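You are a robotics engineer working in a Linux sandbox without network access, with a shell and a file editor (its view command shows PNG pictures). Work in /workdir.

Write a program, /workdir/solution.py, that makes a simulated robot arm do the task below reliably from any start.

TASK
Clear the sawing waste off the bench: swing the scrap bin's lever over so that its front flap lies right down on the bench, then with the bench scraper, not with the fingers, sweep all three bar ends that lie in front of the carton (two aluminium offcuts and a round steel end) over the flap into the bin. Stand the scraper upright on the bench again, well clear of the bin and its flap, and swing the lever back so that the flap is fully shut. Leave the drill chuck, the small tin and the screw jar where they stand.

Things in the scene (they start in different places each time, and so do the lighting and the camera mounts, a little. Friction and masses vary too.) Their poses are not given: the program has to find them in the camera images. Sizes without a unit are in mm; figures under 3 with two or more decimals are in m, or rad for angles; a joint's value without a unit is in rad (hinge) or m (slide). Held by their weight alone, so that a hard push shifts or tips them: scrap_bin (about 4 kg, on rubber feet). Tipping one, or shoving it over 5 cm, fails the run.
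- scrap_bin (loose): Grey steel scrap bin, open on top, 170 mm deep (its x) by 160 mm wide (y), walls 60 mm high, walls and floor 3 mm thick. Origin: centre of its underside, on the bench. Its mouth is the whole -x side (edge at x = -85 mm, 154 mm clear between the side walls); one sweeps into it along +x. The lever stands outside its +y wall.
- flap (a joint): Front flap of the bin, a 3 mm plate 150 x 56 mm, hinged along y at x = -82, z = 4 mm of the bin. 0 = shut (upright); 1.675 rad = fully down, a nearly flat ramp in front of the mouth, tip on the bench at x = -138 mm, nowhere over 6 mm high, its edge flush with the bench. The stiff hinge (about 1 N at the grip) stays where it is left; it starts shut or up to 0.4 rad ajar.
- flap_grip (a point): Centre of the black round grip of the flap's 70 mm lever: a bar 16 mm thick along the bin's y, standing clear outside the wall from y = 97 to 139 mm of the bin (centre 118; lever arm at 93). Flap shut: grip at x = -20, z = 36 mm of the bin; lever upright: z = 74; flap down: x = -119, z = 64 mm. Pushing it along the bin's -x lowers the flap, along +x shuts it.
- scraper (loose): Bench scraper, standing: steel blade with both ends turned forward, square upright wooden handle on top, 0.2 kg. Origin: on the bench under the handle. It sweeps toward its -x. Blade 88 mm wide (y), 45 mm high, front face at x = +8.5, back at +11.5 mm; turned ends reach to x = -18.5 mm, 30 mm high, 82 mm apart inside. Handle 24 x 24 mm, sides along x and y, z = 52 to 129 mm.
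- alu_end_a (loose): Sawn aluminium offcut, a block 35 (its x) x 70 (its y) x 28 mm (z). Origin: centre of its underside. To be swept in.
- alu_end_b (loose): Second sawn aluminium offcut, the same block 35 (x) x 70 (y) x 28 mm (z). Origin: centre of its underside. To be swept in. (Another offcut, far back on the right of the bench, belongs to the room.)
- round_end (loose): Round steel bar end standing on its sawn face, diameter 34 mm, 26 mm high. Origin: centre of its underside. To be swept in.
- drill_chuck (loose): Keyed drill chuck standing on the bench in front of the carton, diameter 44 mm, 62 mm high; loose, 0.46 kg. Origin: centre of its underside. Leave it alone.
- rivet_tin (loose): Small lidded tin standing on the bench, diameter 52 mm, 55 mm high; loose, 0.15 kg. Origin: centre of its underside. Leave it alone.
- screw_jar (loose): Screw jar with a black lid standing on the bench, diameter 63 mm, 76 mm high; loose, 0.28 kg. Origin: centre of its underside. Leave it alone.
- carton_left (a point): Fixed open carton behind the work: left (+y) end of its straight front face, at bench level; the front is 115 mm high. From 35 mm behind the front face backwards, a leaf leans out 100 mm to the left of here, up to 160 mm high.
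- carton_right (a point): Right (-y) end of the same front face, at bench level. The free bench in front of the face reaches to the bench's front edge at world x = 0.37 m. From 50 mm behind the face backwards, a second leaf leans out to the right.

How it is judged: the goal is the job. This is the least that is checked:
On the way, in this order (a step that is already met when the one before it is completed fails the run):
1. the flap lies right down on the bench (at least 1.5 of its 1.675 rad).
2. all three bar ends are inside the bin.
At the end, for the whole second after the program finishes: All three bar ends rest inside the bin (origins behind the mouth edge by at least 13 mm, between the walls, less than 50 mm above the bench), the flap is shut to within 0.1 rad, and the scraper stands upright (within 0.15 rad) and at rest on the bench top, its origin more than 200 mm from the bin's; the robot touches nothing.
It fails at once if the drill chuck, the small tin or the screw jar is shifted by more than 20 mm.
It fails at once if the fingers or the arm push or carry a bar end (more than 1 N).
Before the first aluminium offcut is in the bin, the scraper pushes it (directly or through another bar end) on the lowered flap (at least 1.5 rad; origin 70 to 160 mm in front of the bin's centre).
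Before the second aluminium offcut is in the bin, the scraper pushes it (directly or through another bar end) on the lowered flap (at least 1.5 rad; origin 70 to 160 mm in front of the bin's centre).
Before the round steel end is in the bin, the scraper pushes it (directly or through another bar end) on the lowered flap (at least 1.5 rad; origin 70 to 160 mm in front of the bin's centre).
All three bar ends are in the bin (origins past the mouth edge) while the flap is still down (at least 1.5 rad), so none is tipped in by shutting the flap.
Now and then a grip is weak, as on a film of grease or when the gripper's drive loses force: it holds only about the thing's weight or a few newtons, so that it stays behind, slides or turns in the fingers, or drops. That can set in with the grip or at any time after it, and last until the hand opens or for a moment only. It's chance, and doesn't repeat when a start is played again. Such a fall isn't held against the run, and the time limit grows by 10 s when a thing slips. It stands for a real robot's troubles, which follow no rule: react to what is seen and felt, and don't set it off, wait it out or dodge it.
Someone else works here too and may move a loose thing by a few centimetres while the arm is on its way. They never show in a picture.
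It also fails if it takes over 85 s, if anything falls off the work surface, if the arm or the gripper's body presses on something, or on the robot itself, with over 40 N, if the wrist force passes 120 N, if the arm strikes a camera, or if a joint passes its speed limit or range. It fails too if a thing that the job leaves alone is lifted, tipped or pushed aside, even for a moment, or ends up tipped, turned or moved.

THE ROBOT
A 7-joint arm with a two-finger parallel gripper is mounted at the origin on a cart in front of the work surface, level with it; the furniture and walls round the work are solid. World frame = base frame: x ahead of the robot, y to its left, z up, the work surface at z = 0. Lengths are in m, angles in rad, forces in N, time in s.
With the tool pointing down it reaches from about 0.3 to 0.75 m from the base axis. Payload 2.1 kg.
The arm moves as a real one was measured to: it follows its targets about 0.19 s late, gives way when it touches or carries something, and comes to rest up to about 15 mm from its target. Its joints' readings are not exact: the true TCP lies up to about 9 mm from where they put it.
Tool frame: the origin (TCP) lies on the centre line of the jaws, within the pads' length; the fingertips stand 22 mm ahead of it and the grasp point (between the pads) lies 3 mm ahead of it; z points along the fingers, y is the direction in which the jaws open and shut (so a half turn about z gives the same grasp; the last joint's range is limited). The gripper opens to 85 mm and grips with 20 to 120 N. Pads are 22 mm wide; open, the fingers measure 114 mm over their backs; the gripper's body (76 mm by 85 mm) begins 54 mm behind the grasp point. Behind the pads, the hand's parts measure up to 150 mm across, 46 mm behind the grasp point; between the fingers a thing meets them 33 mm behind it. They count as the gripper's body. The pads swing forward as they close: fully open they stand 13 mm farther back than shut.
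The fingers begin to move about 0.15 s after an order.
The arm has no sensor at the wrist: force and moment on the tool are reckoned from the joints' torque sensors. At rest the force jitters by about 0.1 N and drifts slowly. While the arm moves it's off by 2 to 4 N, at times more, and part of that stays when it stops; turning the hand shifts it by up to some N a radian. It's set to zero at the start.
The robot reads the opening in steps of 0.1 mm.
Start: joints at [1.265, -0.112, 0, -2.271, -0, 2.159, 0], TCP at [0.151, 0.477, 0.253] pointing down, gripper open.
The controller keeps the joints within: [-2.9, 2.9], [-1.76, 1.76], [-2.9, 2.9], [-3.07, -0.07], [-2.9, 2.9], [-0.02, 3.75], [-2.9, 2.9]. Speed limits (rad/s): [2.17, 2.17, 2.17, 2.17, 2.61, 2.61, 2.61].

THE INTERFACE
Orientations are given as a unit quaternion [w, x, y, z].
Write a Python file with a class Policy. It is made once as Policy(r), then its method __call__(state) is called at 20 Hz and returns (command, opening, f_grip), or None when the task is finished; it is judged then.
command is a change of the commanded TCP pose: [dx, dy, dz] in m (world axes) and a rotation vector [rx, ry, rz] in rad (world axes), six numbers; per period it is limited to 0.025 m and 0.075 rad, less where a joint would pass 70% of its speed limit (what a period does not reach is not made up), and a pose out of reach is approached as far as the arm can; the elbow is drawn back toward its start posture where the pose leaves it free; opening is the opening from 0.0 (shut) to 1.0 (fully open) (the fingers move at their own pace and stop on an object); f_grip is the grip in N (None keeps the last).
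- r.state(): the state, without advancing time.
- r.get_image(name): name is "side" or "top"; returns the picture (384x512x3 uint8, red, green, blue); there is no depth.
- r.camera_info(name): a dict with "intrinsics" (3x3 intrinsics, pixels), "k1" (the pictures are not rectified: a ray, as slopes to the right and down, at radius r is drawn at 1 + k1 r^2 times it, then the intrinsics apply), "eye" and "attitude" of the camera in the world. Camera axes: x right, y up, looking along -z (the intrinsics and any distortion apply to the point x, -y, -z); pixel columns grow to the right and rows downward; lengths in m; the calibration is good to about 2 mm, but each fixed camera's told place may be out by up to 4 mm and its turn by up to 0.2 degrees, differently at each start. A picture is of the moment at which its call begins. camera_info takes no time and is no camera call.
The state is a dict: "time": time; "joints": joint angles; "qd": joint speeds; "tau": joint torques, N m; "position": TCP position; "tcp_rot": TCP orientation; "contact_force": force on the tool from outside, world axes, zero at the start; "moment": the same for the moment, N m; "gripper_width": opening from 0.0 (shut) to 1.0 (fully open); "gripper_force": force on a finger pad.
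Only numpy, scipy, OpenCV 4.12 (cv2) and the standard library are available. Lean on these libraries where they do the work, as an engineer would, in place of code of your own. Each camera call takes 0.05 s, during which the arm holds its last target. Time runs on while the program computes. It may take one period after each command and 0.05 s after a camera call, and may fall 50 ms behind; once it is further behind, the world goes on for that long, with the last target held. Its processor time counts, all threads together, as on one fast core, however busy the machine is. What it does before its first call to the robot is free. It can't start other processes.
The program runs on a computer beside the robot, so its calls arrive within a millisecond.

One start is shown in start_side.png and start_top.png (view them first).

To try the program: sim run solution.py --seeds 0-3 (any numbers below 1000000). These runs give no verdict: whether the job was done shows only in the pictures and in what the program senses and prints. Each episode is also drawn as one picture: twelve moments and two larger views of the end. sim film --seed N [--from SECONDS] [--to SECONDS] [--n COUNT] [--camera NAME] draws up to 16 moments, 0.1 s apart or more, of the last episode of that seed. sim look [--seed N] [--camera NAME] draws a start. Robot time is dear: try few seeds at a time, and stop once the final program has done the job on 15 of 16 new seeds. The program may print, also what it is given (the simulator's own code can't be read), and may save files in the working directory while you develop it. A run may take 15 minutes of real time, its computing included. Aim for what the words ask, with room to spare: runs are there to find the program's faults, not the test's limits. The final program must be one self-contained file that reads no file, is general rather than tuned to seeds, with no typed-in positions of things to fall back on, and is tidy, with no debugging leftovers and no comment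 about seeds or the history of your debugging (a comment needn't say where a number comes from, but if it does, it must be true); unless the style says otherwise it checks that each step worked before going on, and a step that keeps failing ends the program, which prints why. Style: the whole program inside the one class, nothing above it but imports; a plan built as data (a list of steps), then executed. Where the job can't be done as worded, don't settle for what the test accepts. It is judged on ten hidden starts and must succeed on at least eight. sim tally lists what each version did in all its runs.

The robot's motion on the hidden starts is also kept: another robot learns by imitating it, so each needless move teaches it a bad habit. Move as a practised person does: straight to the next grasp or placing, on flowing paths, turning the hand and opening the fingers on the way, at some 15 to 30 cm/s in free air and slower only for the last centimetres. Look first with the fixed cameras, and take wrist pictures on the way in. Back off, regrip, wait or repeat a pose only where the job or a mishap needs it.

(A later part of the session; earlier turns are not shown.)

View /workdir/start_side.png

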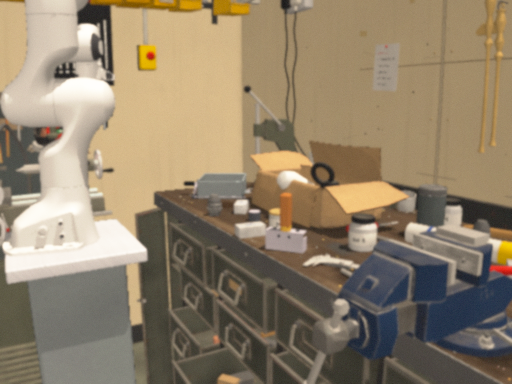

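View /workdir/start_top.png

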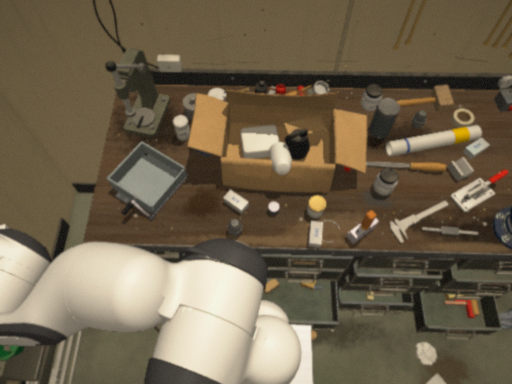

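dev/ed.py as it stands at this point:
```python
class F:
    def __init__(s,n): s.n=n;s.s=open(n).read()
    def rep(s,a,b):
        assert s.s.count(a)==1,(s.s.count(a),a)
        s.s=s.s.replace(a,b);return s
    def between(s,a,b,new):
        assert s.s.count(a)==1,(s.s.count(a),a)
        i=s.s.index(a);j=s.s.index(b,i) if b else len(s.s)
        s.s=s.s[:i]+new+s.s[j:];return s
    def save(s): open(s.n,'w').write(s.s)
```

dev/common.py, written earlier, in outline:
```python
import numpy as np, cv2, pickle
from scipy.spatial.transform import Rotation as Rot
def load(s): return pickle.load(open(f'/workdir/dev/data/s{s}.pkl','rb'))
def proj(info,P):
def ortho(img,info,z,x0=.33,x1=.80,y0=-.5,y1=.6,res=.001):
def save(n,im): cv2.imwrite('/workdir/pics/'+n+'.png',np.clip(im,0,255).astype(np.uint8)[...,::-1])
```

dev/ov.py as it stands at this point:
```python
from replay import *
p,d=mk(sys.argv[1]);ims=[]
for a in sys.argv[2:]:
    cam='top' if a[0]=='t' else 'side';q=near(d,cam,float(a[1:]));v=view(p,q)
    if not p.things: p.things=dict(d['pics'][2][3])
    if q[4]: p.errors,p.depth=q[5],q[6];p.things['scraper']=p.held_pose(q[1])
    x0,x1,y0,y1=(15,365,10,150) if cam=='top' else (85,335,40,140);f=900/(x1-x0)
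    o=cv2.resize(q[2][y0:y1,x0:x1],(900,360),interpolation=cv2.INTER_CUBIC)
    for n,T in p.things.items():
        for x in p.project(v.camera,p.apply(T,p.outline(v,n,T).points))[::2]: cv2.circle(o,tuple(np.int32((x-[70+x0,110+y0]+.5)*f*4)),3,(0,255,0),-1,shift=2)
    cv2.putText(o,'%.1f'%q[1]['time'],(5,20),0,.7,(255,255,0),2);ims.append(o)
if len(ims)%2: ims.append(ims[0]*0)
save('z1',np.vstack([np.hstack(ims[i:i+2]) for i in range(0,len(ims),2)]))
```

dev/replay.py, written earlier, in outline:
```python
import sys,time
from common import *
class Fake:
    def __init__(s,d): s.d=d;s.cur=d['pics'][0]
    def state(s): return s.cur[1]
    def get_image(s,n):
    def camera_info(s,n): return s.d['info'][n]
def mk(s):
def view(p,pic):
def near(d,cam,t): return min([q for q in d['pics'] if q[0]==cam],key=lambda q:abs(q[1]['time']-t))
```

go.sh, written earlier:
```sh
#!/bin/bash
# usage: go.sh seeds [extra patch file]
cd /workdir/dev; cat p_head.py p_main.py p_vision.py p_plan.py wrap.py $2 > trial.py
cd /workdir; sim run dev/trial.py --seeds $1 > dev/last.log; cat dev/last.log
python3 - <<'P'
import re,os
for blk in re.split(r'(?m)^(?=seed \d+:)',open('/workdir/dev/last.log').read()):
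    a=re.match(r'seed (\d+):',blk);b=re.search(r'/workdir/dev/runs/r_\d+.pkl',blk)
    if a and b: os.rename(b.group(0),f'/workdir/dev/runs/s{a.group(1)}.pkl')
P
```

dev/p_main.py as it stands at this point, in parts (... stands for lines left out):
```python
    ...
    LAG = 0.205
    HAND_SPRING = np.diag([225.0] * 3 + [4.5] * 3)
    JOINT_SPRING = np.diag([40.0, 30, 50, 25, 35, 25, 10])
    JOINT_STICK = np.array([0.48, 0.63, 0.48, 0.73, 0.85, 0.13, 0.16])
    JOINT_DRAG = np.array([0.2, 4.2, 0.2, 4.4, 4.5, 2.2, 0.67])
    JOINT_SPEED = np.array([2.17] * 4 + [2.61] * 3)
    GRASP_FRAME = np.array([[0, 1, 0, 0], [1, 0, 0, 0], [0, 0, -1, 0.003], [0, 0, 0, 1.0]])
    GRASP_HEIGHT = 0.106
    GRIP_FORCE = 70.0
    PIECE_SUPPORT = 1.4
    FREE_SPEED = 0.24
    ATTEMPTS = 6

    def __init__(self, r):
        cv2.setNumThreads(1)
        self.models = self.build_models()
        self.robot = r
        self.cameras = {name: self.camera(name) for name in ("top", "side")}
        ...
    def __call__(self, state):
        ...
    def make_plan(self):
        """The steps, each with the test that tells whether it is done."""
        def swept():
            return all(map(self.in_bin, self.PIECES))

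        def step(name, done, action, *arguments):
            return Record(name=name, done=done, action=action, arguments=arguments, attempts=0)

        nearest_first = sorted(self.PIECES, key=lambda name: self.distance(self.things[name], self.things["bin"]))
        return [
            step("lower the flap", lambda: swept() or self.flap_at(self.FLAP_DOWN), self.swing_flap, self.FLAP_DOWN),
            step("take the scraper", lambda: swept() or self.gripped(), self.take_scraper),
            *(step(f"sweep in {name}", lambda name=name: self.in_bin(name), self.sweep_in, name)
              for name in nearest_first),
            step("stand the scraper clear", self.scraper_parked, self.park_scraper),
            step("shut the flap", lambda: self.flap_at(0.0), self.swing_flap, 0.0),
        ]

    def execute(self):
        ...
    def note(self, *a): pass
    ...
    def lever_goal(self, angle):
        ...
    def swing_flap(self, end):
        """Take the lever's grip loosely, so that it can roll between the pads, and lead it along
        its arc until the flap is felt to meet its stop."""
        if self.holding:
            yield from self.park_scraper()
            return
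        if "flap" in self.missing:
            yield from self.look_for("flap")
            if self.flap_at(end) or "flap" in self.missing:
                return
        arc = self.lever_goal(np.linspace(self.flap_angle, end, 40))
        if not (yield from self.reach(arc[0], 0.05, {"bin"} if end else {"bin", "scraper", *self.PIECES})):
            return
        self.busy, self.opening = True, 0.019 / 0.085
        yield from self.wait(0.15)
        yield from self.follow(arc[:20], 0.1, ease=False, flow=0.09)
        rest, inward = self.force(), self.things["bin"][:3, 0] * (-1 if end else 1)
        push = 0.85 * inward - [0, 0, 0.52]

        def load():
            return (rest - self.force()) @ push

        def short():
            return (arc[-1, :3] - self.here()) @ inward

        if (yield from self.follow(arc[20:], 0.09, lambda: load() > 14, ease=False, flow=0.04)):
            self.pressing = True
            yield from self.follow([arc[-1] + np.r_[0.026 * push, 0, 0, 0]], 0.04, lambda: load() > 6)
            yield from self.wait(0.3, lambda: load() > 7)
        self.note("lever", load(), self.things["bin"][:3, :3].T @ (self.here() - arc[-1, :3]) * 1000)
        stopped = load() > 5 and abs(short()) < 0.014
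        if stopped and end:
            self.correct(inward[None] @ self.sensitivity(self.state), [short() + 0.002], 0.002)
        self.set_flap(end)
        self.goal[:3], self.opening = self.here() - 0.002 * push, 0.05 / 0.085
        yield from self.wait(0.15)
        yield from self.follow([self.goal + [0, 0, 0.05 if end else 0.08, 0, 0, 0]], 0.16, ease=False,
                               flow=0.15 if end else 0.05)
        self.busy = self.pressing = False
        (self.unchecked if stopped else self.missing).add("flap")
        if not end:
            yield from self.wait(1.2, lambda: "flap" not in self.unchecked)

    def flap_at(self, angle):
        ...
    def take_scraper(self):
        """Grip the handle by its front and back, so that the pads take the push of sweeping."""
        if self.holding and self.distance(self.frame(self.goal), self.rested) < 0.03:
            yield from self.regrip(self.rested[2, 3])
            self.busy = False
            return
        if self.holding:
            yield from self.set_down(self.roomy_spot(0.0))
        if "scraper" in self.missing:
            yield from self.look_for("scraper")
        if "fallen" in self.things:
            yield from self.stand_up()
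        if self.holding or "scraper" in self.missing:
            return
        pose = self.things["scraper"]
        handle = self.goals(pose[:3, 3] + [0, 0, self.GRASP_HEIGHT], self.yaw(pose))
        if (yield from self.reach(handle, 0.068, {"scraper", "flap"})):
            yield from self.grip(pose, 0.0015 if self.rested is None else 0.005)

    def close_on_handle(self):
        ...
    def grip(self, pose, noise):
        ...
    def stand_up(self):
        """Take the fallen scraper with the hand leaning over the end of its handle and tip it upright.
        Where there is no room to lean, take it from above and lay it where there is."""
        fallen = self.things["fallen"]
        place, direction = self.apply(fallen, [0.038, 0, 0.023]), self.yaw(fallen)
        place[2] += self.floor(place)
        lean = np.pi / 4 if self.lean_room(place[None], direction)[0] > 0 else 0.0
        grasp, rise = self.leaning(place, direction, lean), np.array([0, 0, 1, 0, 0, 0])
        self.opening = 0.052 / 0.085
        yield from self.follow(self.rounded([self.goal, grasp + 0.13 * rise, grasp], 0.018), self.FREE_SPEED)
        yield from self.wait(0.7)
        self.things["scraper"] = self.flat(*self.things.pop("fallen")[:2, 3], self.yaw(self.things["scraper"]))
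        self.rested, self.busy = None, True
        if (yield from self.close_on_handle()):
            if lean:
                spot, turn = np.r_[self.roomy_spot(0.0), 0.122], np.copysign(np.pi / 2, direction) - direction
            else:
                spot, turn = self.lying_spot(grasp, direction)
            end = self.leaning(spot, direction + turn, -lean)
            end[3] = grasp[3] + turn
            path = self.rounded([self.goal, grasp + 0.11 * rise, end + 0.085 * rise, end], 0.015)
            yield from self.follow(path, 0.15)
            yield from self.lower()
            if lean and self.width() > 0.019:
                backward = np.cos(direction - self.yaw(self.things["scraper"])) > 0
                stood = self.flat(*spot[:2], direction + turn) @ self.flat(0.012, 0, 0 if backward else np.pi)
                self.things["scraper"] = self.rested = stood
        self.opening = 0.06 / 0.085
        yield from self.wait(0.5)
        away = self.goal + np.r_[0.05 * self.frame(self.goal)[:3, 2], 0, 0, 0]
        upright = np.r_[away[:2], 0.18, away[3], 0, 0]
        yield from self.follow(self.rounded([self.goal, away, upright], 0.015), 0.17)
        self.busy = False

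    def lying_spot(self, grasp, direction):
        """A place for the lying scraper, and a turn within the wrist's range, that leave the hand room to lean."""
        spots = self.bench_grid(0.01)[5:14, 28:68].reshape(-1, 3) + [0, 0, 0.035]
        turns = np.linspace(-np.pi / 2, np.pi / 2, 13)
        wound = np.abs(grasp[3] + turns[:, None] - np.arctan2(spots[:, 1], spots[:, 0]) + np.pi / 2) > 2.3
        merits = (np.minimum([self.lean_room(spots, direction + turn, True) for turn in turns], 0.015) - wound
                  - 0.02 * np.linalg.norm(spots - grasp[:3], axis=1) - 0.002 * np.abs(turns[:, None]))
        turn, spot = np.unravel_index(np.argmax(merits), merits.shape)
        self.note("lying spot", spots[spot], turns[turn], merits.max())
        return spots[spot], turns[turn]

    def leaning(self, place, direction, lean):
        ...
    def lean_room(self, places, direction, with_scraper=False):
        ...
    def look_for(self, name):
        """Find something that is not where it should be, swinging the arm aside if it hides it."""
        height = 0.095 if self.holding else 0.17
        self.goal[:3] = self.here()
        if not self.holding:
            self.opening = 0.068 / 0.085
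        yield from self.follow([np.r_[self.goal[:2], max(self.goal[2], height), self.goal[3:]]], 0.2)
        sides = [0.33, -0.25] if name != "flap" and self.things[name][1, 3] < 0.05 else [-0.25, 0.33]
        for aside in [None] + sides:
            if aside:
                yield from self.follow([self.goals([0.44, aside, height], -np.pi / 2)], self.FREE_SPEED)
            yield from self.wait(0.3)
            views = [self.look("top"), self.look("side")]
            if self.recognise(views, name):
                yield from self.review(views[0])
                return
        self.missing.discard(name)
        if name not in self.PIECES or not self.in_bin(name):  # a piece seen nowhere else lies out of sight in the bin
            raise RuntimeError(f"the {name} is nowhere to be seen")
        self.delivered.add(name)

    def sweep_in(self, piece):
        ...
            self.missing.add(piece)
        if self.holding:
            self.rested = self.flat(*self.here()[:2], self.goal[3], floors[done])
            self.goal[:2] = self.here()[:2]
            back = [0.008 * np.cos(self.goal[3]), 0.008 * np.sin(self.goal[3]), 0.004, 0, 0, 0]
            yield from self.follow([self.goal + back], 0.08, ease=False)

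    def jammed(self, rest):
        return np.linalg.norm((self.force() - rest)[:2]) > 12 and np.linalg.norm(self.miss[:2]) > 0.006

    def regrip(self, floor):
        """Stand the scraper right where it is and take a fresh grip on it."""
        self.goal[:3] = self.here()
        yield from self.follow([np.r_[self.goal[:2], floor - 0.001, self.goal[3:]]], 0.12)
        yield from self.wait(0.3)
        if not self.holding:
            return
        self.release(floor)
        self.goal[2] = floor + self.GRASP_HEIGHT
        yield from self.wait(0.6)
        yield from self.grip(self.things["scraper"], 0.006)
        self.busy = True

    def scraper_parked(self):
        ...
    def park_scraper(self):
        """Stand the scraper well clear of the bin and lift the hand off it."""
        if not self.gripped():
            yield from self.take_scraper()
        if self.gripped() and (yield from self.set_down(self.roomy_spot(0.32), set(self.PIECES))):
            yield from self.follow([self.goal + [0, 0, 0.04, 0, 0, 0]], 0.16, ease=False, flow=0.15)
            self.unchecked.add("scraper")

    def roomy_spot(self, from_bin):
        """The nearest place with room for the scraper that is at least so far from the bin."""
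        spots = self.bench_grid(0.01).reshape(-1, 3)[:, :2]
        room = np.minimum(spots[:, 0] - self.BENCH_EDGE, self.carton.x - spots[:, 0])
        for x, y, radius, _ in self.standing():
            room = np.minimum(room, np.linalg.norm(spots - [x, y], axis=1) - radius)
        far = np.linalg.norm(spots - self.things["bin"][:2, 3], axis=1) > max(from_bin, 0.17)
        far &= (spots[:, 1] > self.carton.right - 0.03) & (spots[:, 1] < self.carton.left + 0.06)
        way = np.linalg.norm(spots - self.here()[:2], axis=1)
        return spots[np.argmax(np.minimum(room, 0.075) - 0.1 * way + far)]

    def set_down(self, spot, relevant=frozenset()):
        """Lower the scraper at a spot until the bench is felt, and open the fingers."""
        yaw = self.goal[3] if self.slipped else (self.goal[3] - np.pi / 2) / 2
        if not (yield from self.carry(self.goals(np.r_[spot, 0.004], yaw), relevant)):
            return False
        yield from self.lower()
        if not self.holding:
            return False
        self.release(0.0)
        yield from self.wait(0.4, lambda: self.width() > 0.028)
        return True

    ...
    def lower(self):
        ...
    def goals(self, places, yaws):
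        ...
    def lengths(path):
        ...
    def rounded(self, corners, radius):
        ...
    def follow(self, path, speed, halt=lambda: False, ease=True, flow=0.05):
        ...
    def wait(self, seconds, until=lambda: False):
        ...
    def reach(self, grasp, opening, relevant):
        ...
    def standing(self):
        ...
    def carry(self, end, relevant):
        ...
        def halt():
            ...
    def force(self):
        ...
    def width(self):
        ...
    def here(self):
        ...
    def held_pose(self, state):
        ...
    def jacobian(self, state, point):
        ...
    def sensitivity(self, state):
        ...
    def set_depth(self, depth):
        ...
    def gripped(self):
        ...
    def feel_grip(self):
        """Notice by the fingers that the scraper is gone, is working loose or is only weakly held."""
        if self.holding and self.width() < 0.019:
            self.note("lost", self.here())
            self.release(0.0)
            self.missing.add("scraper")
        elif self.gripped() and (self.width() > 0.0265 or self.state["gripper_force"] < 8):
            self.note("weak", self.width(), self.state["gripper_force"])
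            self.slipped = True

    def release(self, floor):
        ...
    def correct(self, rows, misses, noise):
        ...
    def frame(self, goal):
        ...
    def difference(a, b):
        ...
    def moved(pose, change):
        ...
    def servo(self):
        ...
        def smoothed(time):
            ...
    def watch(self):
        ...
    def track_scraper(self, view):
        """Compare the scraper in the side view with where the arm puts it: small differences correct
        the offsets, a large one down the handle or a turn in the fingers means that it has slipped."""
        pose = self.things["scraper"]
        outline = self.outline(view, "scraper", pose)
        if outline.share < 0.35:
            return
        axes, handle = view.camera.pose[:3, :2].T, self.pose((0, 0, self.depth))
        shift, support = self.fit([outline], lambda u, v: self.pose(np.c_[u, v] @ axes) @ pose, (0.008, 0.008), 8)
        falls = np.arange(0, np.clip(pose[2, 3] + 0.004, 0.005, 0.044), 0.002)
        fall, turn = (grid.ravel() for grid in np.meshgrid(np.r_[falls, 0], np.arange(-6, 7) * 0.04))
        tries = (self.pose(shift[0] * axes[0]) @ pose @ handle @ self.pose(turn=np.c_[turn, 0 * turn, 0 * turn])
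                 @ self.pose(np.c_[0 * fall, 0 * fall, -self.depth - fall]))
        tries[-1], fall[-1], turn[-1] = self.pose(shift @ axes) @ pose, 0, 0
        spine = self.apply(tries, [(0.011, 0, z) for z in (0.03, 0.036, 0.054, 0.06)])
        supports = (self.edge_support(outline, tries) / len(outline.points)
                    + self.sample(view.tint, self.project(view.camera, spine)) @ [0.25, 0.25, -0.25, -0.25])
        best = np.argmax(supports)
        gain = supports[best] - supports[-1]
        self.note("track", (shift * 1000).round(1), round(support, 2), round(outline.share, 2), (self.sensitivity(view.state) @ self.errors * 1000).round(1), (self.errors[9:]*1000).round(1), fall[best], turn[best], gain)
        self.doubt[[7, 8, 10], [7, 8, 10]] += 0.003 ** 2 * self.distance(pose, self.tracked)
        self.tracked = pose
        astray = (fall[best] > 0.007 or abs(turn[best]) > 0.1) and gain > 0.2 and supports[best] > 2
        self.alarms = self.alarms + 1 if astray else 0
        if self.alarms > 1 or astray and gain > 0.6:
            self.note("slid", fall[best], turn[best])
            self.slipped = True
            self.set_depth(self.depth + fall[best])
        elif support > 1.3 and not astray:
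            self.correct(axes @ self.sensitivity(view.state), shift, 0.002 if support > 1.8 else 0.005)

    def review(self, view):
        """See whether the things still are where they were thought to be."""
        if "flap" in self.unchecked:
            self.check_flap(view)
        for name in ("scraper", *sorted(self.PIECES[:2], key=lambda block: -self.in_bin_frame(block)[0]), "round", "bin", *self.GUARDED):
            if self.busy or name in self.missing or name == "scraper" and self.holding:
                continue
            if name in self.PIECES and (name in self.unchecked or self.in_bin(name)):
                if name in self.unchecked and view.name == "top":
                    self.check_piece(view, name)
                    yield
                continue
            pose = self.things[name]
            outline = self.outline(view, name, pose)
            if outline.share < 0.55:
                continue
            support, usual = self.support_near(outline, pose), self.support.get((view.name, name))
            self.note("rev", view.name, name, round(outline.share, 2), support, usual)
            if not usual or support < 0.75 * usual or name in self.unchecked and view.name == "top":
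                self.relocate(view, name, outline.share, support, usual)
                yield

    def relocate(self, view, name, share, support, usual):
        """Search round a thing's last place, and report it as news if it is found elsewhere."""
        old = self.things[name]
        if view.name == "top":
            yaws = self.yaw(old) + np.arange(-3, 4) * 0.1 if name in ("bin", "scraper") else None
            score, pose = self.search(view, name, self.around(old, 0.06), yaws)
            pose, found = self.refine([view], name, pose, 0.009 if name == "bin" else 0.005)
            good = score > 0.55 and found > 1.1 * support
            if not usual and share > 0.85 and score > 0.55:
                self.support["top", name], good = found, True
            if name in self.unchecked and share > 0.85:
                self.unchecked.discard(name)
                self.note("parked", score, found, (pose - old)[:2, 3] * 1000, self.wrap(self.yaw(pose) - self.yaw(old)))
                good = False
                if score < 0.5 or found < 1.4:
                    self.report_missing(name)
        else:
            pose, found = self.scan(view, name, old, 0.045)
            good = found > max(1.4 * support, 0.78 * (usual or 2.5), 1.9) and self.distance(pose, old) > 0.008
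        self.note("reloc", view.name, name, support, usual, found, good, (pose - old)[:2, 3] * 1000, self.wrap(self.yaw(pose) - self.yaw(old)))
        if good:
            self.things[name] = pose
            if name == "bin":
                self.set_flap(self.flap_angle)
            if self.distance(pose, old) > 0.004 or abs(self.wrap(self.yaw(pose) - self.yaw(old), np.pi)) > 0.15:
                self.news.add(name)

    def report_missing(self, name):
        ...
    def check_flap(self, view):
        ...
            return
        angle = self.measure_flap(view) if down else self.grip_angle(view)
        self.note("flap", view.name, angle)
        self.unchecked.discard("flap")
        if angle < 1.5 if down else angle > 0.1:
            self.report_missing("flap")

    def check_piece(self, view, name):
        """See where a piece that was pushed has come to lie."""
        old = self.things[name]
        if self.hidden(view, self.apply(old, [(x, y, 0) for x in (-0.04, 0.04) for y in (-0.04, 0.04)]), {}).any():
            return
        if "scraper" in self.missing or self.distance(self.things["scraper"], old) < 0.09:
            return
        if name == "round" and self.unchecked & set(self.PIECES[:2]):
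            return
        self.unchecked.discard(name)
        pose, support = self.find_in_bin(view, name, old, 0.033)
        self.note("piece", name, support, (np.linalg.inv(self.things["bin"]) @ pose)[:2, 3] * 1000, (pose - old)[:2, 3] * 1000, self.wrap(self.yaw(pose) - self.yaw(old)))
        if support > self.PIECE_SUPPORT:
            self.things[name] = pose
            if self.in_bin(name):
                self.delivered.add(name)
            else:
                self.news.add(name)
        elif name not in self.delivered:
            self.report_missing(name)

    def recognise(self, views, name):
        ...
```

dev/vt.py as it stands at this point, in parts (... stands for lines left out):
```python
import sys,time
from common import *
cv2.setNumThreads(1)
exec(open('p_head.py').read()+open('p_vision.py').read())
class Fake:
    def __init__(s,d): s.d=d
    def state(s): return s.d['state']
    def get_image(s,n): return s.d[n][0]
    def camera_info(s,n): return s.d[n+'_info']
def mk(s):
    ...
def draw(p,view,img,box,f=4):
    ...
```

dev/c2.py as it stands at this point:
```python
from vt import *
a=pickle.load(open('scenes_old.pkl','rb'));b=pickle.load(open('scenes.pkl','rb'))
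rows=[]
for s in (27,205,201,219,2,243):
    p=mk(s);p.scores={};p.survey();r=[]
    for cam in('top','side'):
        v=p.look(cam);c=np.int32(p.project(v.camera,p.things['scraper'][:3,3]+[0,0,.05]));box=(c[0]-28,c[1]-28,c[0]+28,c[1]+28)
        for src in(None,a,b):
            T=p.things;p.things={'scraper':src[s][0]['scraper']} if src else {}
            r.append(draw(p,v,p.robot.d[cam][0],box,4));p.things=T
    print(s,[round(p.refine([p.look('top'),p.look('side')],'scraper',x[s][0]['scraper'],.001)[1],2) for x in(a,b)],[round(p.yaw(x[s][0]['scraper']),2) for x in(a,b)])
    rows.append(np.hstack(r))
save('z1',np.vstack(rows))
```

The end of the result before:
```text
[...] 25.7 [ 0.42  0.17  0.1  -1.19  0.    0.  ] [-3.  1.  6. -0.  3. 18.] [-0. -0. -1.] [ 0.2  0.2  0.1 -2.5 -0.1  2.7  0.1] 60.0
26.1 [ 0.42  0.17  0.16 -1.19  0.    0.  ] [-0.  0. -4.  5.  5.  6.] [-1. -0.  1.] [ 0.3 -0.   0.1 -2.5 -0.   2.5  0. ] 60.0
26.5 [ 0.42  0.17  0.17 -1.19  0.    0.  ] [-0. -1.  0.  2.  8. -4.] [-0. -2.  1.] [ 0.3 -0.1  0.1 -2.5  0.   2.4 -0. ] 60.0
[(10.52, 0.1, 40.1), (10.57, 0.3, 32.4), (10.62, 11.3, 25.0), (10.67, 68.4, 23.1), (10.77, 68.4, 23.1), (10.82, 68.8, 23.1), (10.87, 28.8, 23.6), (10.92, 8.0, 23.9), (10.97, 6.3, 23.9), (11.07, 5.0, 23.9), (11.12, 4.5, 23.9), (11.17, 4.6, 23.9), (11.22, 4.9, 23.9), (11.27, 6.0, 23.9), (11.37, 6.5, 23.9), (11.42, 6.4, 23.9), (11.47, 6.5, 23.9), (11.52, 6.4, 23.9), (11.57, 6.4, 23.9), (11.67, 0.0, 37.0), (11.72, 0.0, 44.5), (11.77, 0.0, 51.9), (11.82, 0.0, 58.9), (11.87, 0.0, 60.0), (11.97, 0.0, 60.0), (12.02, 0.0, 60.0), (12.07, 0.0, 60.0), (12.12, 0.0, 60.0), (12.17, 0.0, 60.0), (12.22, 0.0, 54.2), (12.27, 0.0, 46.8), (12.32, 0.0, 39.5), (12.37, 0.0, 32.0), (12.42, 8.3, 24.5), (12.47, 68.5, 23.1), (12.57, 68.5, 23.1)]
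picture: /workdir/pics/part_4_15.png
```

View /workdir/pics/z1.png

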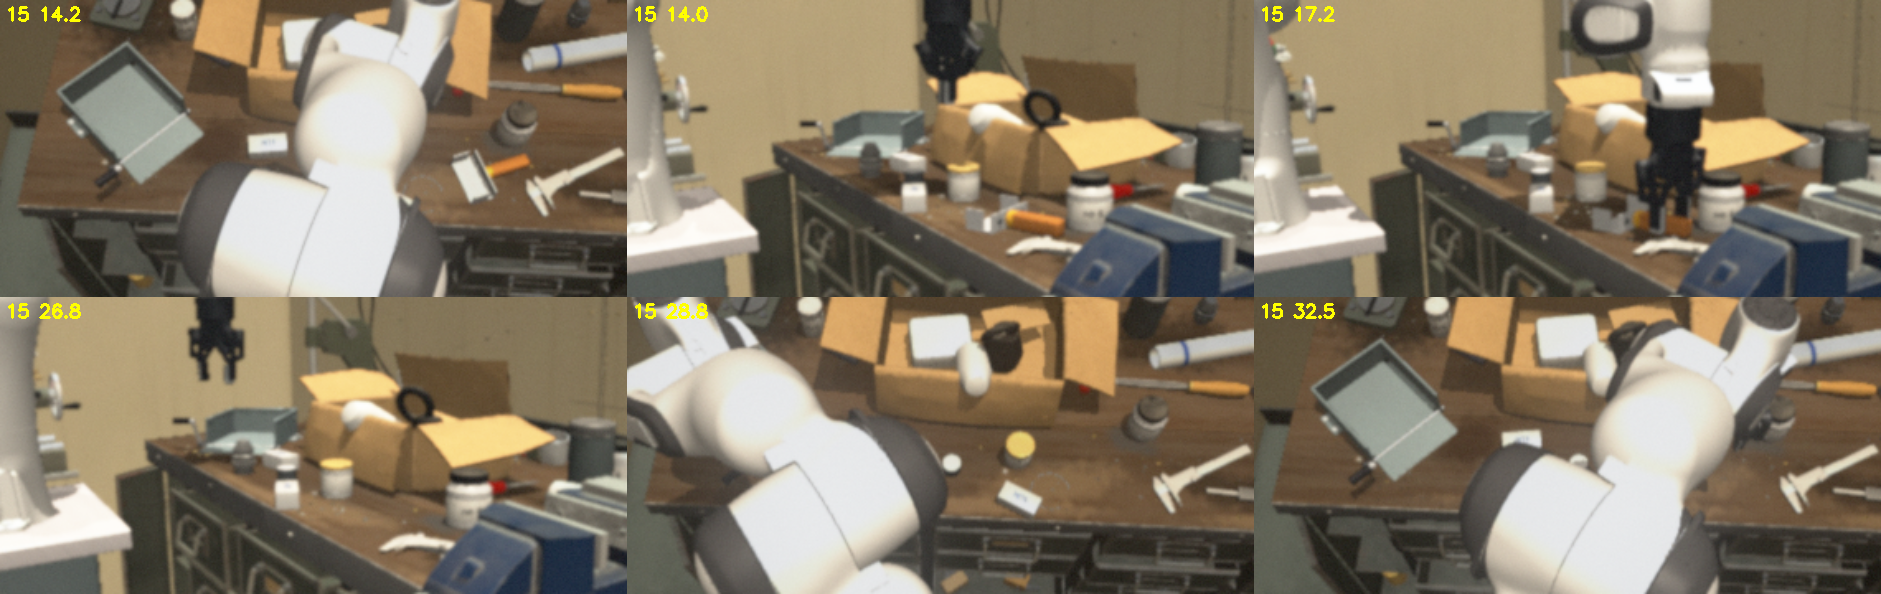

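```bash
cd /workdir/dev && python3 - <<'E'
from ed import F
F('p_main.py').between('''        spots = self.bench_grid(0.01)[5:14, 28:68]''','''        turn, spot = np.unravel''','''        spots = self.bench_grid(0.015)[2:10, 11:47].reshape(-1, 3) + [0, 0, 0.035]
        turns = np.linspace(-np.pi, np.pi, 17)[:, None]
        wound = np.abs(grasp[3] + turns - np.arctan2(spots[:, 1], spots[:, 0]) + np.pi / 2) > 2.3
        overhanging = spots[:, 0] - 0.1 * np.cos(direction + turns) < self.BENCH_EDGE + 0.035
        merits = (np.minimum([self.lean_room(spots, direction + turn, True) for turn, in turns], 0.015)
                  - (wound | overhanging) - 0.02 * np.linalg.norm(spots - grasp[:3], axis=1) - 0.002 * np.abs(turns))
''').rep("return spots[spot], turns[turn]","return spots[spot], turns[turn, 0]").rep("self.opening = 0.052 / 0.085","self.opening = 0.046 / 0.085").save()
E
cat > c6.py <<'E'
import time
from common import *
exec(''.join(open(f).read() for f in('p_head.py','p_main.py','p_vision.py','p_plan.py')))
R=[]
for s,(things,carton,_) in pickle.load(open('scenes.pkl','rb')).items():
    p=Policy.__new__(Policy);p.things=things;p.carton=carton
    for d in(-1.2,-2.3,1.2):
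        g=p.leaning(np.array([.45,0,.023]),d,0);t=time.time();sp,tu=p.lying_spot(g,d)
        R.append([s,*sp[:2],p.wrap(d+tu),tu,p.lean_room(sp[None],d+tu,True)[0],time.time()-t])
R=np.array(R);np.set_printoptions(suppress=True,precision=3);print(R[np.argsort(R[:,5])[:8]],np.percentile(R[:,1:],[0,25,50,75,100],axis=0))
E
python3 c6.py
```

```text
[[235.      0.49   -0.035   1.593   0.393   0.      0.087]
 [222.      0.415  -0.02    1.593   0.393   0.      0.096]
 [  9.      0.43   -0.02    1.985   0.785   0.002   0.106]
 [239.      0.415  -0.02    1.593   0.393   0.003   0.091]
 [240.      0.415  -0.035   1.593   0.393   0.003   0.088]
 [215.      0.4    -0.08   -1.985  -0.785   0.004   0.097]
 [ 24.      0.4     0.19    2.378   1.178   0.004   0.108]
 [212.      0.49    0.19    0.807  -0.393   0.004   0.103]] [[ 0.4   -0.335 -3.085 -2.749  0.     0.083]
 [ 0.43  -0.29  -2.3   -0.393  0.012  0.094]
 [ 0.445  0.183 -1.593  0.     0.015  0.098]
 [ 0.46   0.19   1.593  0.393  0.017  0.103]
 [ 0.49   0.19   2.805  2.749  0.024  0.115]]
```

```bash
cd /workdir/dev && sed -i 's/direction)\[0\] > 0 else 0.0/direction)[0] > -0.004 else 0.0/' p_main.py; ./go.sh 15 f.py | grep -v -E "pkl|drawn"; python3 replay.py 15
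```

```text
seed 15: ran (28.22 s, 1.12 s of it while the program computed)
  peaks (forces smoothed over 0.04 s; joint_speed as a share of its limit): {'wrist_N': 10.31, 'joint_speed': 0.48}
  printed:
    0.74 lower the flap
    2.84 reloc top chuck 1.358 None 1.462 True [3.519 0.035] 0.0
    5.99 lever 7.268 [ 1.591  1.098 -0.089]
    6.54 take the scraper
    8.44 flap top 1.705
    10.89 closed 0.023 68.412 [ 0.058 -1.463 -2.358]
    10.89 sweep in block_1
    10.89 plan 4.6 0.035 [96. -2.]
    17.79 swept 60 False [-2.532  0.004 -0.448] [ 0.383 -1.701 -1.229]
    17.94 sweep in round
    17.94 plan 1.3 0.017 [ 55. -32.]
    19.49 FAULT on [0.516 0.199 0.076]
    19.89 FAULT off
    20.19 lost [0.468 0.049 0.079]
    20.19 take the scraper
    20.59 find 0.0 [ 0.503 -0.516  0.   ] -2.112 1.0
    20.59 fallen 0.187 1.333 [ 0.477 -0.426  0.   ] 0.493 0.885
    20.59 fallen 0.157 0.533 [0.459 0.379 0.   ] 2.056 0.023
    23.02 find 0.0 [ 0.503 -0.506  0.   ] -2.129 1.0
    23.02 fallen 0.192 1.327 [ 0.479 -0.428  0.   ] 0.454 0.66
    23.02 fallen 0.118 0.845 [0.565 0.202 0.   ] 0.772 1.077
    26.55 find 0.0 [ 0.482 -0.208  0.   ] -2.175 0.0
    26.55 fallen 0.219 1.15 [0.56  0.198 0.   ] -0.954 -0.013
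    26.55 fallen 0.215 1.234 [0.565 0.205 0.   ] -0.824 0.082
    Giving up: the scraper is nowhere to be seen
1 run
15  chuck 1.3(3-9) 1.1(0-27) tin 0.5(0-25) 0.0(0-27) jar 1.6(0-26) 1.3(0-27)
```

```bash
cd /workdir/dev && python3 ov.py 15 s20.2 s20.6 t20.6 t23 t26.5 s26.5
```

View /workdir/pics/z1.png

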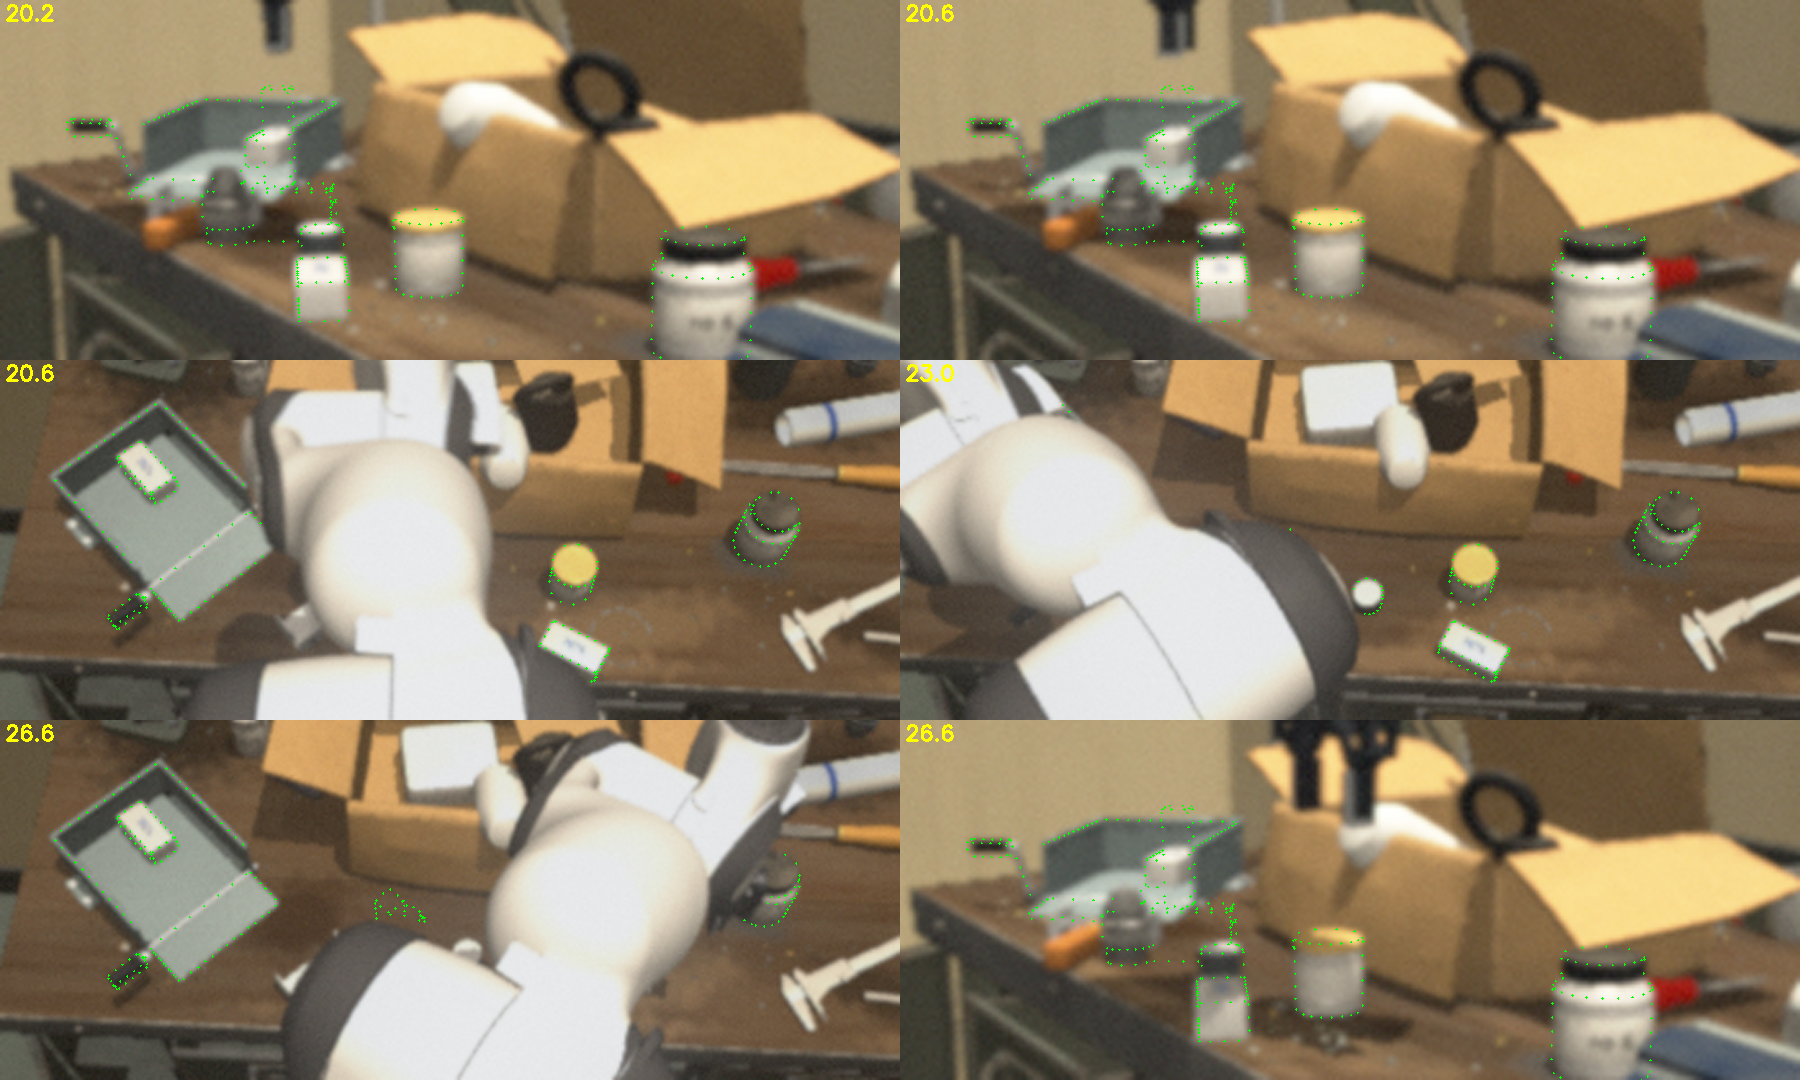

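```bash
cd /workdir/dev && cat > c7.py <<'E'
from replay import *
p,d=mk(15);v=view(p,near(d,'top',0));st0=d['log'][0]['state']
off=np.linalg.inv(p.joint_frames(st0)[-1])@p.hand_pose(st0)
for x,y,z in((.44,-.25,.17),(.46,-.38,.17),(.46,-.45,.17),(.44,.33,.17),(.38,.48,.17),(.3,.5,.17)):
    def H(q): return p.joint_frames(dict(joints=[np.arctan2(y,x),q[0],0,q[1],0,q[0]-q[1],0]))[-1]@off
    q=least_squares(lambda q:H(q)[:3,3]-[x,y,z],[0,-2.2]).x;T=H(q)
    st=dict(joints=[np.arctan2(y,x),q[0],0,q[1],0,q[0]-q[1],0],position=T[:3,3],tcp_rot=Rotation.from_matrix(T[:3,:3]).as_quat(scalar_first=True),gripper_width=.8)
    v.arm=p.arm_spheres(st);Y=np.arange(-.5,.5,.01)
    print(x,y,[Y[p.hidden(v,np.c_[0*Y+X,Y,0*Y],{})][[0,-1]].round(2) for X in(.38,.45,.54)])
E
python3 c7.py
```

```text
0.44 -0.25 [array([-0.25,  0.16]), array([-0.3 ,  0.14]), array([-0.37, -0.03])]
0.46 -0.38 [array([-0.37,  0.01]), array([-0.41,  0.02]), array([-0.5 , -0.01])]
0.46 -0.45 [array([-0.43, -0.07]), array([-0.47, -0.05]), array([-0.5 , -0.08])]
0.44 0.33 [array([-0.02,  0.37]), array([-0.01,  0.47]), array([0.06, 0.49])]
0.38 0.48 [array([0.12, 0.49]), array([0.13, 0.49]), array([0.19, 0.49])]
0.3 0.5 [array([0.12, 0.49]), array([0.15, 0.49]), array([0.43, 0.49])]
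```

```bash
cd /workdir/dev && python3 - <<'E'
from ed import F
F('p_main.py').between('''        sides = [0.33, -0.25]''','''            yield from self.wait(0.3)
            views''','''        y = self.things[name][1, 3]
        sides = [max(y - 0.55, -0.45), 0.48] if y > 0 else [min(y + 0.6, 0.48), -0.45]
        for aside in [None] + sides:
            if aside is not None:
                station = self.goals([0.46 - 0.16 * max(aside, 0), aside, height], -np.pi / 2)
                yield from self.follow([station], self.FREE_SPEED)
''').save()
E
./go.sh 15 f.py | grep -v -E "pkl|drawn"; python3 replay.py 15
```

```text
seed 15: ran (83.07 s, 1.62 s of it while the program computed)
  peaks (forces smoothed over 0.04 s; joint_speed as a share of its limit): {'wrist_N': 10.71, 'joint_speed': 0.7}
  printed:
    0.82 lower the flap
    2.92 reloc top chuck 1.363 None 1.488 True [2.65  1.807] -0.0
    5.92 lever 7.13 [1.642 1.032 0.012]
    6.47 take the scraper
    8.68 flap top 1.69
    10.82 closed 0.023 68.412 [ 0.08  -1.465 -2.349]
    10.82 sweep in block_1
    10.82 plan 4.2 0.035 [96. -2.]
    17.62 swept 60 False [-2.515 -0.137 -0.556] [-1.704 -3.276 -0.725]
    17.82 sweep in round
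    17.82 plan 1.0 0.017 [ 57. -31.]
    19.38 FAULT on [0.516 0.199 0.076]
    19.77 FAULT off
    20.07 lost [0.468 0.049 0.079]
    20.07 take the scraper
    20.43 find 0.0 [ 0.498 -0.514  0.   ] -2.331 1.0
    20.43 fallen 0.192 1.326 [ 0.479 -0.434  0.   ] 0.346 0.147
    20.43 fallen 0.154 0.544 [0.458 0.377 0.   ] 2.022 0.08
    23.90 find 0.961 [ 0.555 -0.451  0.   ] -2.129 0.0
    23.90 fallen 0.577 2.936 [0.403 0.104 0.   ] -2.437 -2.089
    28.87 closed 0.023 68.42 [ 2.017  1.183 -0.739]
    28.87 lying spot [0.4   0.19  0.035] [0.393] 0.012
    32.10 lowered [-3.239 -0.17   5.577] [0.399 0.19  0.023]
    33.95 take the scraper
    34.35 find 0.0 [ 0.502 -0.505  0.   ] -2.13 1.0
    34.35 fallen 0.191 1.342 [ 0.477 -0.426  0.   ] 0.507 0.887
    34.35 fallen 0.261 2.457 [0.583 0.403 0.   ] -2.351 1.705
    38.32 find 0.97 [ 0.557 -0.449  0.   ] -2.154 0.0
    38.32 fallen 0.506 2.627 [0.421 0.225 0.   ] -2.11 -2.109
    43.82 closed 0.023 68.184 [ 2.433  0.813 -1.411]
    48.57 lowered [ 1.19  -0.2    1.437] [0.493 0.146 0.104]
    50.57 take the scraper
    50.97 find 2.472 [0.489 0.142 0.   ] -1.66 0.0
    54.17 closed 0.023 68.552 [ 4.271  0.738 -0.03 ]
    54.17 sweep in round
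    54.17 plan 1.0 0.017 [ 57. -31.]
    55.47 piece block_1 2.719 [ 38.404 -15.528] [-0.753 -0.102] -0.12
    61.47 swept 60 False [-1.055 -2.41  -0.797] [ 1.405 -1.475 -0.878]
    61.62 sweep in block_2
    61.62 plan 3.5 0.035 [65.  1.]
    63.97 piece block_1 2.744 [ 38.885 -15.634] [0.41  0.273] -0.014
    64.02 piece round 2.385 [-23.441  14.297] [ 1.027 -7.155] 0.0
    71.32 swept 60 False [-0.492 -2.544 -0.871] [ 0.863 -1.026 -2.013]
    71.47 stand the scraper clear
    73.52 piece block_1 2.313 [ 38.964 -17.37 ] [ 1.305 -1.147] 0.085
    73.57 piece block_2 2.379 [-32.294 -15.655] [-2.534 -2.133] -0.114
    73.62 piece round 2.403 [-15.903  15.253] [4.541 6.092] -0.0
    74.47 lowered [-2.192  0.681 11.851] [ 0.477 -0.018  0.002]
    75.07 shut the flap
    77.72 parked 1.094 2.425 [ 0.29  -2.229] -0.051
    79.97 lever 8.288 [ 5.148 -0.882 -9.618]
    81.52 flap side -0.02
1 run
15  chuck 3.6(3-65) 2.3(0-82) tin 0.7(0-82) 1.1(0-82) jar 0.4(0-82) 0.9(0-82)
```

```bash
cd /workdir/dev && python3 - <<'E'
from ed import F
F('p_main.py').between('''        if self.holding:
            yield from self.set_down(self.roomy_spot(0.0))''','''        pose = self.things["scraper"]
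        handle =''','''        if self.holding:
            yield from self.set_down(self.roomy_spot(0.17, 0.06))
            return
        if "scraper" in self.missing and "fallen" not in self.things:
            yield from self.look_for("scraper")
        if "fallen" in self.things:
            yield from self.stand_up()
            return
''').rep("self.roomy_spot(0.0), 0.122","self.roomy_spot(0.17, 0.075), 0.122").rep("self.roomy_spot(0.32)","self.roomy_spot(0.32, 0.075)"
).rep("def roomy_spot(self, from_bin):","def roomy_spot(self, from_bin, wanted):").rep("> max(from_bin, 0.17)","> from_bin").rep("np.minimum(room, 0.075)","np.minimum(room, wanted)"
).rep("The nearest place with room for the scraper that is at least so far from the bin.","The nearest place with the wanted room round it that is at least so far from the bin."
).between('''            if lean and self.width() > 0.019:''','''        self.opening = 0.06 / 0.085
        yield from self.wait(0.5)''','''            placed = self.flat(*spot[:2], direction + turn)
            backward = np.cos(direction - self.yaw(self.things["scraper"])) > 0
            self.things["scraper"] = placed @ self.flat(0.012, 0, 0 if backward else np.pi)
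            if self.width() > 0.019 and lean:
                self.rested = self.things["scraper"]
            elif self.width() > 0.019:
                self.things["fallen"] = placed @ self.flat(-0.038, 0, 0)
''').rep('''        self.opening = 0.06 / 0.085
        yield from self.wait(0.5)''','''        self.opening = 0.05 / 0.085
        yield from self.wait(0.5)''').rep('''ease=False, flow=0.15)
            self.unchecked.add("scraper")
''','''ease=False, flow=0.15)
''').rep('''        self.release(0.0)
        yield from self.wait(0.4''','''        self.release(0.0)
        self.unchecked.add("scraper")
        yield from self.wait(0.4''').rep('''        def swept():
            return all(map(self.in_bin, self.PIECES))

''','').rep("lambda: swept() or self.flap_at","lambda: self.swept() or self.flap_at").rep("lambda: swept() or self.gripped","lambda: self.swept() or self.gripped"
).rep('''    def jammed(self''','''    def swept(self):
        return all(map(self.in_bin, self.PIECES))

    def jammed(self''').between('''        for name in ("scraper", *sorted(self.PIECES[:2]''','''            if name in self.PIECES and (name in''','''        if "scraper" in self.unchecked and self.swept() and not self.holding and view.name == "side":
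            self.check_scraper(view)
        blocks = sorted(self.PIECES[:2], key=lambda block: -self.in_bin_frame(block)[0])
        for name in ("scraper", *blocks, "round", "bin", *self.GUARDED):
            if self.busy or name in self.missing or name == "scraper" and (self.holding or self.swept()):
                continue
''').rep(''' or name in self.unchecked and view.name == "top":''',":").between('''            if name in self.unchecked and share > 0.85:''','''        else:
            pose, found = self.scan(view, name, old, 0.045)''','').rep('''    def check_piece(self''','''    def check_scraper(self, side):
        """Once the hand is away from the parked scraper, see that it stands."""
        pose = self.things["scraper"]
        if self.distance(self.held_pose(side.state), pose) > 0.15:
            self.unchecked.discard("scraper")
            spots = pose[:3, 3] + np.outer(np.linspace(-0.04, 0.04, 21), side.camera.pose[:3, 0])
            self.note("stands", self.handle_match(side, spots).max())
            if self.handle_match(side, spots).max() < 2.5:
                self.report_missing("scraper")

    def check_piece(self''').rep("ATTEMPTS = 6","ATTEMPTS = 8") .save() if 0 else None
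E
python3 - <<'E'
print(open('/workdir/dev/p_head.py').read()[-200:])
E
grep -n ATTEMPTS p_*.py
```

```text
    FULL_MATCH = {"bin": 0.7, "tin": 0.95, "scraper": 0.9, "jar": 0.65, "chuck": 0.7}
    GUARDED = ("chuck", "tin", "jar")
    RADIUS = {"round": 0.017, "chuck": 0.022, "tin": 0.026, "jar": 0.0315}


p_main.py:13:    ATTEMPTS = 6
p_main.py:81:            if step.attempts > self.ATTEMPTS:
```

```bash
cd /workdir/dev && python3 - <<'E'
from ed import F
F('p_main.py').between('''        if self.holding:
            yield from self.set_down(self.roomy_spot(0.0))''','''        pose = self.things["scraper"]
        handle =''','''        if self.holding:
            yield from self.set_down(self.roomy_spot(0.17, 0.06))
            return
        if "scraper" in self.missing and "fallen" not in self.things:
            yield from self.look_for("scraper")
        if "fallen" in self.things:
            yield from self.stand_up()
            return
''').rep("self.roomy_spot(0.0), 0.122","self.roomy_spot(0.17, 0.075), 0.122").rep("self.roomy_spot(0.32)","self.roomy_spot(0.32, 0.075)"
).rep("def roomy_spot(self, from_bin):","def roomy_spot(self, from_bin, wanted):").rep("> max(from_bin, 0.17)","> from_bin").rep("np.minimum(room, 0.075)","np.minimum(room, wanted)"
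).rep("The nearest place with room for the scraper that is at least so far from the bin.","The nearest place with the wanted room round it that is at least so far from the bin."
).between('''            if lean and self.width() > 0.019:''','''        self.opening = 0.06 / 0.085
        yield from self.wait(0.5)''','''            placed = self.flat(*spot[:2], direction + turn)
            backward = np.cos(direction - self.yaw(self.things["scraper"])) > 0
            self.things["scraper"] = placed @ self.flat(0.012, 0, 0 if backward else np.pi)
            if self.width() > 0.019 and lean:
                self.rested = self.things["scraper"]
            elif self.width() > 0.019:
                self.things["fallen"] = placed @ self.flat(-0.038, 0, 0)
''').rep('''        self.opening = 0.06 / 0.085
        yield from self.wait(0.5)''','''        self.opening = 0.05 / 0.085
        yield from self.wait(0.5)''').rep('''ease=False, flow=0.15)
            self.unchecked.add("scraper")
''','''ease=False, flow=0.15)
''').rep('''        self.release(0.0)
        yield from self.wait(0.4''','''        self.release(0.0)
        self.unchecked.add("scraper")
        yield from self.wait(0.4''').rep('''        def swept():
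            return all(map(self.in_bin, self.PIECES))

''','').rep("lambda: swept() or self.flap_at","lambda: self.swept() or self.flap_at").rep("lambda: swept() or self.gripped","lambda: self.swept() or self.gripped"
).rep('''    def jammed(self''','''    def swept(self):
        return all(map(self.in_bin, self.PIECES))

    def jammed(self''').between('''        for name in ("scraper", *sorted(self.PIECES[:2]''','''            if name in self.PIECES and (name in''','''        if "scraper" in self.unchecked and self.swept() and not self.holding and view.name == "side":
            self.check_scraper(view)
        blocks = sorted(self.PIECES[:2], key=lambda block: -self.in_bin_frame(block)[0])
        for name in ("scraper", *blocks, "round", "bin", *self.GUARDED):
            if self.busy or name in self.missing or name == "scraper" and (self.holding or self.swept()):
                continue
''').rep(''' or name in self.unchecked and view.name == "top":''',":").between('''            if name in self.unchecked and share > 0.85:''','''        else:
            pose, found = self.scan(view, name, old, 0.045)''','').rep('''    def check_piece(self''','''    def check_scraper(self, side):
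        """Once the hand is away from the parked scraper, see that it stands."""
        pose = self.things["scraper"]
        if self.distance(self.held_pose(side.state), pose) > 0.15:
            self.unchecked.discard("scraper")
            spots = pose[:3, 3] + np.outer(np.linspace(-0.04, 0.04, 21), side.camera.pose[:3, 0])
            self.note("stands", self.handle_match(side, spots).max())
            if self.handle_match(side, spots).max() < 2.5:
                self.report_missing("scraper")

    def check_piece(self''').rep("ATTEMPTS = 6","ATTEMPTS = 8").save()
E
cat > c8.py <<'E'
from replay import *
for s in (10,15,101,102,103,104,105,28,29,4,5,8):
    p,d=mk(s);t=d['log'][-1]['state']['time'];out=[]
    for q in [q for q in d['pics'] if q[0]=='side' and q[1]['time']>t-7]:
        v=view(p,q);T=p.things['scraper']
        if p.distance(p.hand_pose(q[1]),T)>.15: out.append(p.handle_match(v,T[:3,3]+np.outer(np.linspace(-.04,.04,21),v.camera.pose[:3,0])).max())
    v=view(p,d['pics'][1]);print(s,np.round(out,1),'empty',p.handle_match(v,T[:3,3]+np.outer(np.linspace(-.04,.04,21),v.camera.pose[:3,0])).max().round(1))
E
python3 c8.py; sed -i 's/for g in range(2): save.*//' pt.py; OMP_NUM_THREADS=1 python3 pt.py 1 > pt.log; python3 - <<'E'
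import re,numpy as np
L=open('/workdir/dev/pt.log').read().splitlines()
R=np.array([[float(x) for x in re.search(r'cost (\S+).*clear (\S+)/(\S+) cart (\S+) edge (\S+) lost (\S+) land (\S+)',l).groups()] for l in L])
for k,n,sg in((1,'clear',1),(3,'cart',1),(4,'edge',1),(5,'lost',-1),(6,'land',-1)):
    print(n);[print('  ',L[i]) for i in np.argsort(sg*R[:,k])[:5]]
print((R[:,2]<0).sum(),R[:,5].sum()/40/96,R[:,6].sum()/40/96)
E
```

```text
10 [5.2 5.3 5.2 5.3 5.3 5.4] empty 1.3
15 [7.  7.1 7.1 7.  7.1] empty 1.0
101 [7.5 7.6 7.6 7.7] empty -0.4
102 [7.1 7.1 7.2 7.1 7.2] empty -0.4
103 [7.7 7.5 7.5 7.7] empty 0.4
104 [7.6 7.6 7.6 7.7 7.5 7.6] empty 1.9
105 [6.1 6.  6.1 6.2 6. ] empty 1.0
28 [7.5 7.6 7.5 7.5 7.5] empty 1.0
29 [7.5 7.5 7.5 7.5] empty 1.7
4 [6.1 6.1 6.2 6.2] empty 1.0
5 [6.5 6.3 6.4 6.3 6.3] empty 1.5
8 [5.7 5.8 5.7 5.9 5.8] empty 1.3
clear
   209 block d18 cost 18.9 h0 88 skew -17 t0.04 | clear 5/1 cart 83 edge 31 lost 0 land 0 askew 9
   17 block d18 cost 7.3 h0 98 skew -9 t0.04 | clear 9/2 cart 17 edge 36 lost 0 land 0 askew 1
   206 block d18 cost 8.9 h0 90 skew 20 t0.03 | clear 10/4 cart 13 edge 121 lost 0 land 0 askew 11
   246 block d18 cost 6.7 h0 85 skew 2 t0.03 | clear 10/5 cart 101 edge 37 lost 0 land 0 askew 0
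   0 block d18 cost 7.4 h0 90 skew 5 t0.03 | clear 10/6 cart 4 edge 34 lost 0 land 0 askew 0
cart
   230 block d18 cost 23.7 h0 93 skew -48 t0.09 | clear 17/10 cart -1 edge 139 lost 0 land 0 askew 40
   247 block d35 cost 10.5 h0 110 skew -7 t0.07 | clear 15/8 cart 1 edge 109 lost 0 land 0 askew 0
   29 block d35 cost 16.6 h0 114 skew -9 t0.06 | clear 14/8 cart 1 edge 100 lost 0 land 0 askew 0
   28 block d35 cost 17.8 h0 114 skew -9 t0.08 | clear 13/7 cart 1 edge 107 lost 0 land 0 askew 11
   4 block d35 cost 13.7 h0 128 skew -5 t0.04 | clear 12/3 cart 1 edge 95 lost 0 land 0 askew 1
edge
   29 block d18 cost 12.2 h0 51 skew 9 t0.08 | clear 15/10 cart 6 edge 19 lost 0 land 0 askew 1
   11 block d18 cost 2.9 h0 74 skew 1 t0.05 | clear 19/14 cart 5 edge 23 lost 0 land 0 askew 0
   227 block d18 cost 4.7 h0 66 skew 6 t0.06 | clear 14/10 cart 86 edge 23 lost 0 land 0 askew 0
   247 block d35 cost 4.3 h0 108 skew -2 t0.07 | clear 20/15 cart 6 edge 23 lost 0 land 0 askew 0
   251 block d18 cost 2.2 h0 113 skew -5 t0.06 | clear 21/14 cart 90 edge 24 lost 0 land 0 askew 1
lost
   0 block d18 cost 11.1 h0 68 skew 31 t0.05 | clear 13/8 cart 4 edge 103 lost 0 land 0 askew 23
   0 round d17 cost 1.6 h0 71 skew -20 t0.03 | clear 19/13 cart 5 edge 110 lost 0 land 0 askew 
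   0 block d18 cost 7.4 h0 90 skew 5 t0.03 | clear 10/6 cart 4 edge 34 lost 0 land 0 askew 0
   1 block d18 cost 1.2 h0 44 skew 4 t0.03 | clear 21/16 cart 94 edge 41 lost 0 land 0 askew 0
   1 round d17 cost 0.4 h0 116 skew 35 t0.02 | clear 24/18 cart 40 edge 35 lost 0 land 0 askew 
land
   0 block d18 cost 11.1 h0 68 skew 31 t0.05 | clear 13/8 cart 4 edge 103 lost 0 land 0 askew 23
   0 round d17 cost 1.6 h0 71 skew -20 t0.03 | clear 19/13 cart 5 edge 110 lost 0 land 0 askew 
   0 block d18 cost 7.4 h0 90 skew 5 t0.03 | clear 10/6 cart 4 edge 34 lost 0 land 0 askew 0
   1 block d18 cost 1.2 h0 44 skew 4 t0.03 | clear 21/16 cart 94 edge 41 lost 0 land 0 askew 0
   1 round d17 cost 0.4 h0 116 skew 35 t0.02 | clear 24/18 cart 40 edge 35 lost 0 land 0 askew 
2 0.0 0.0
```

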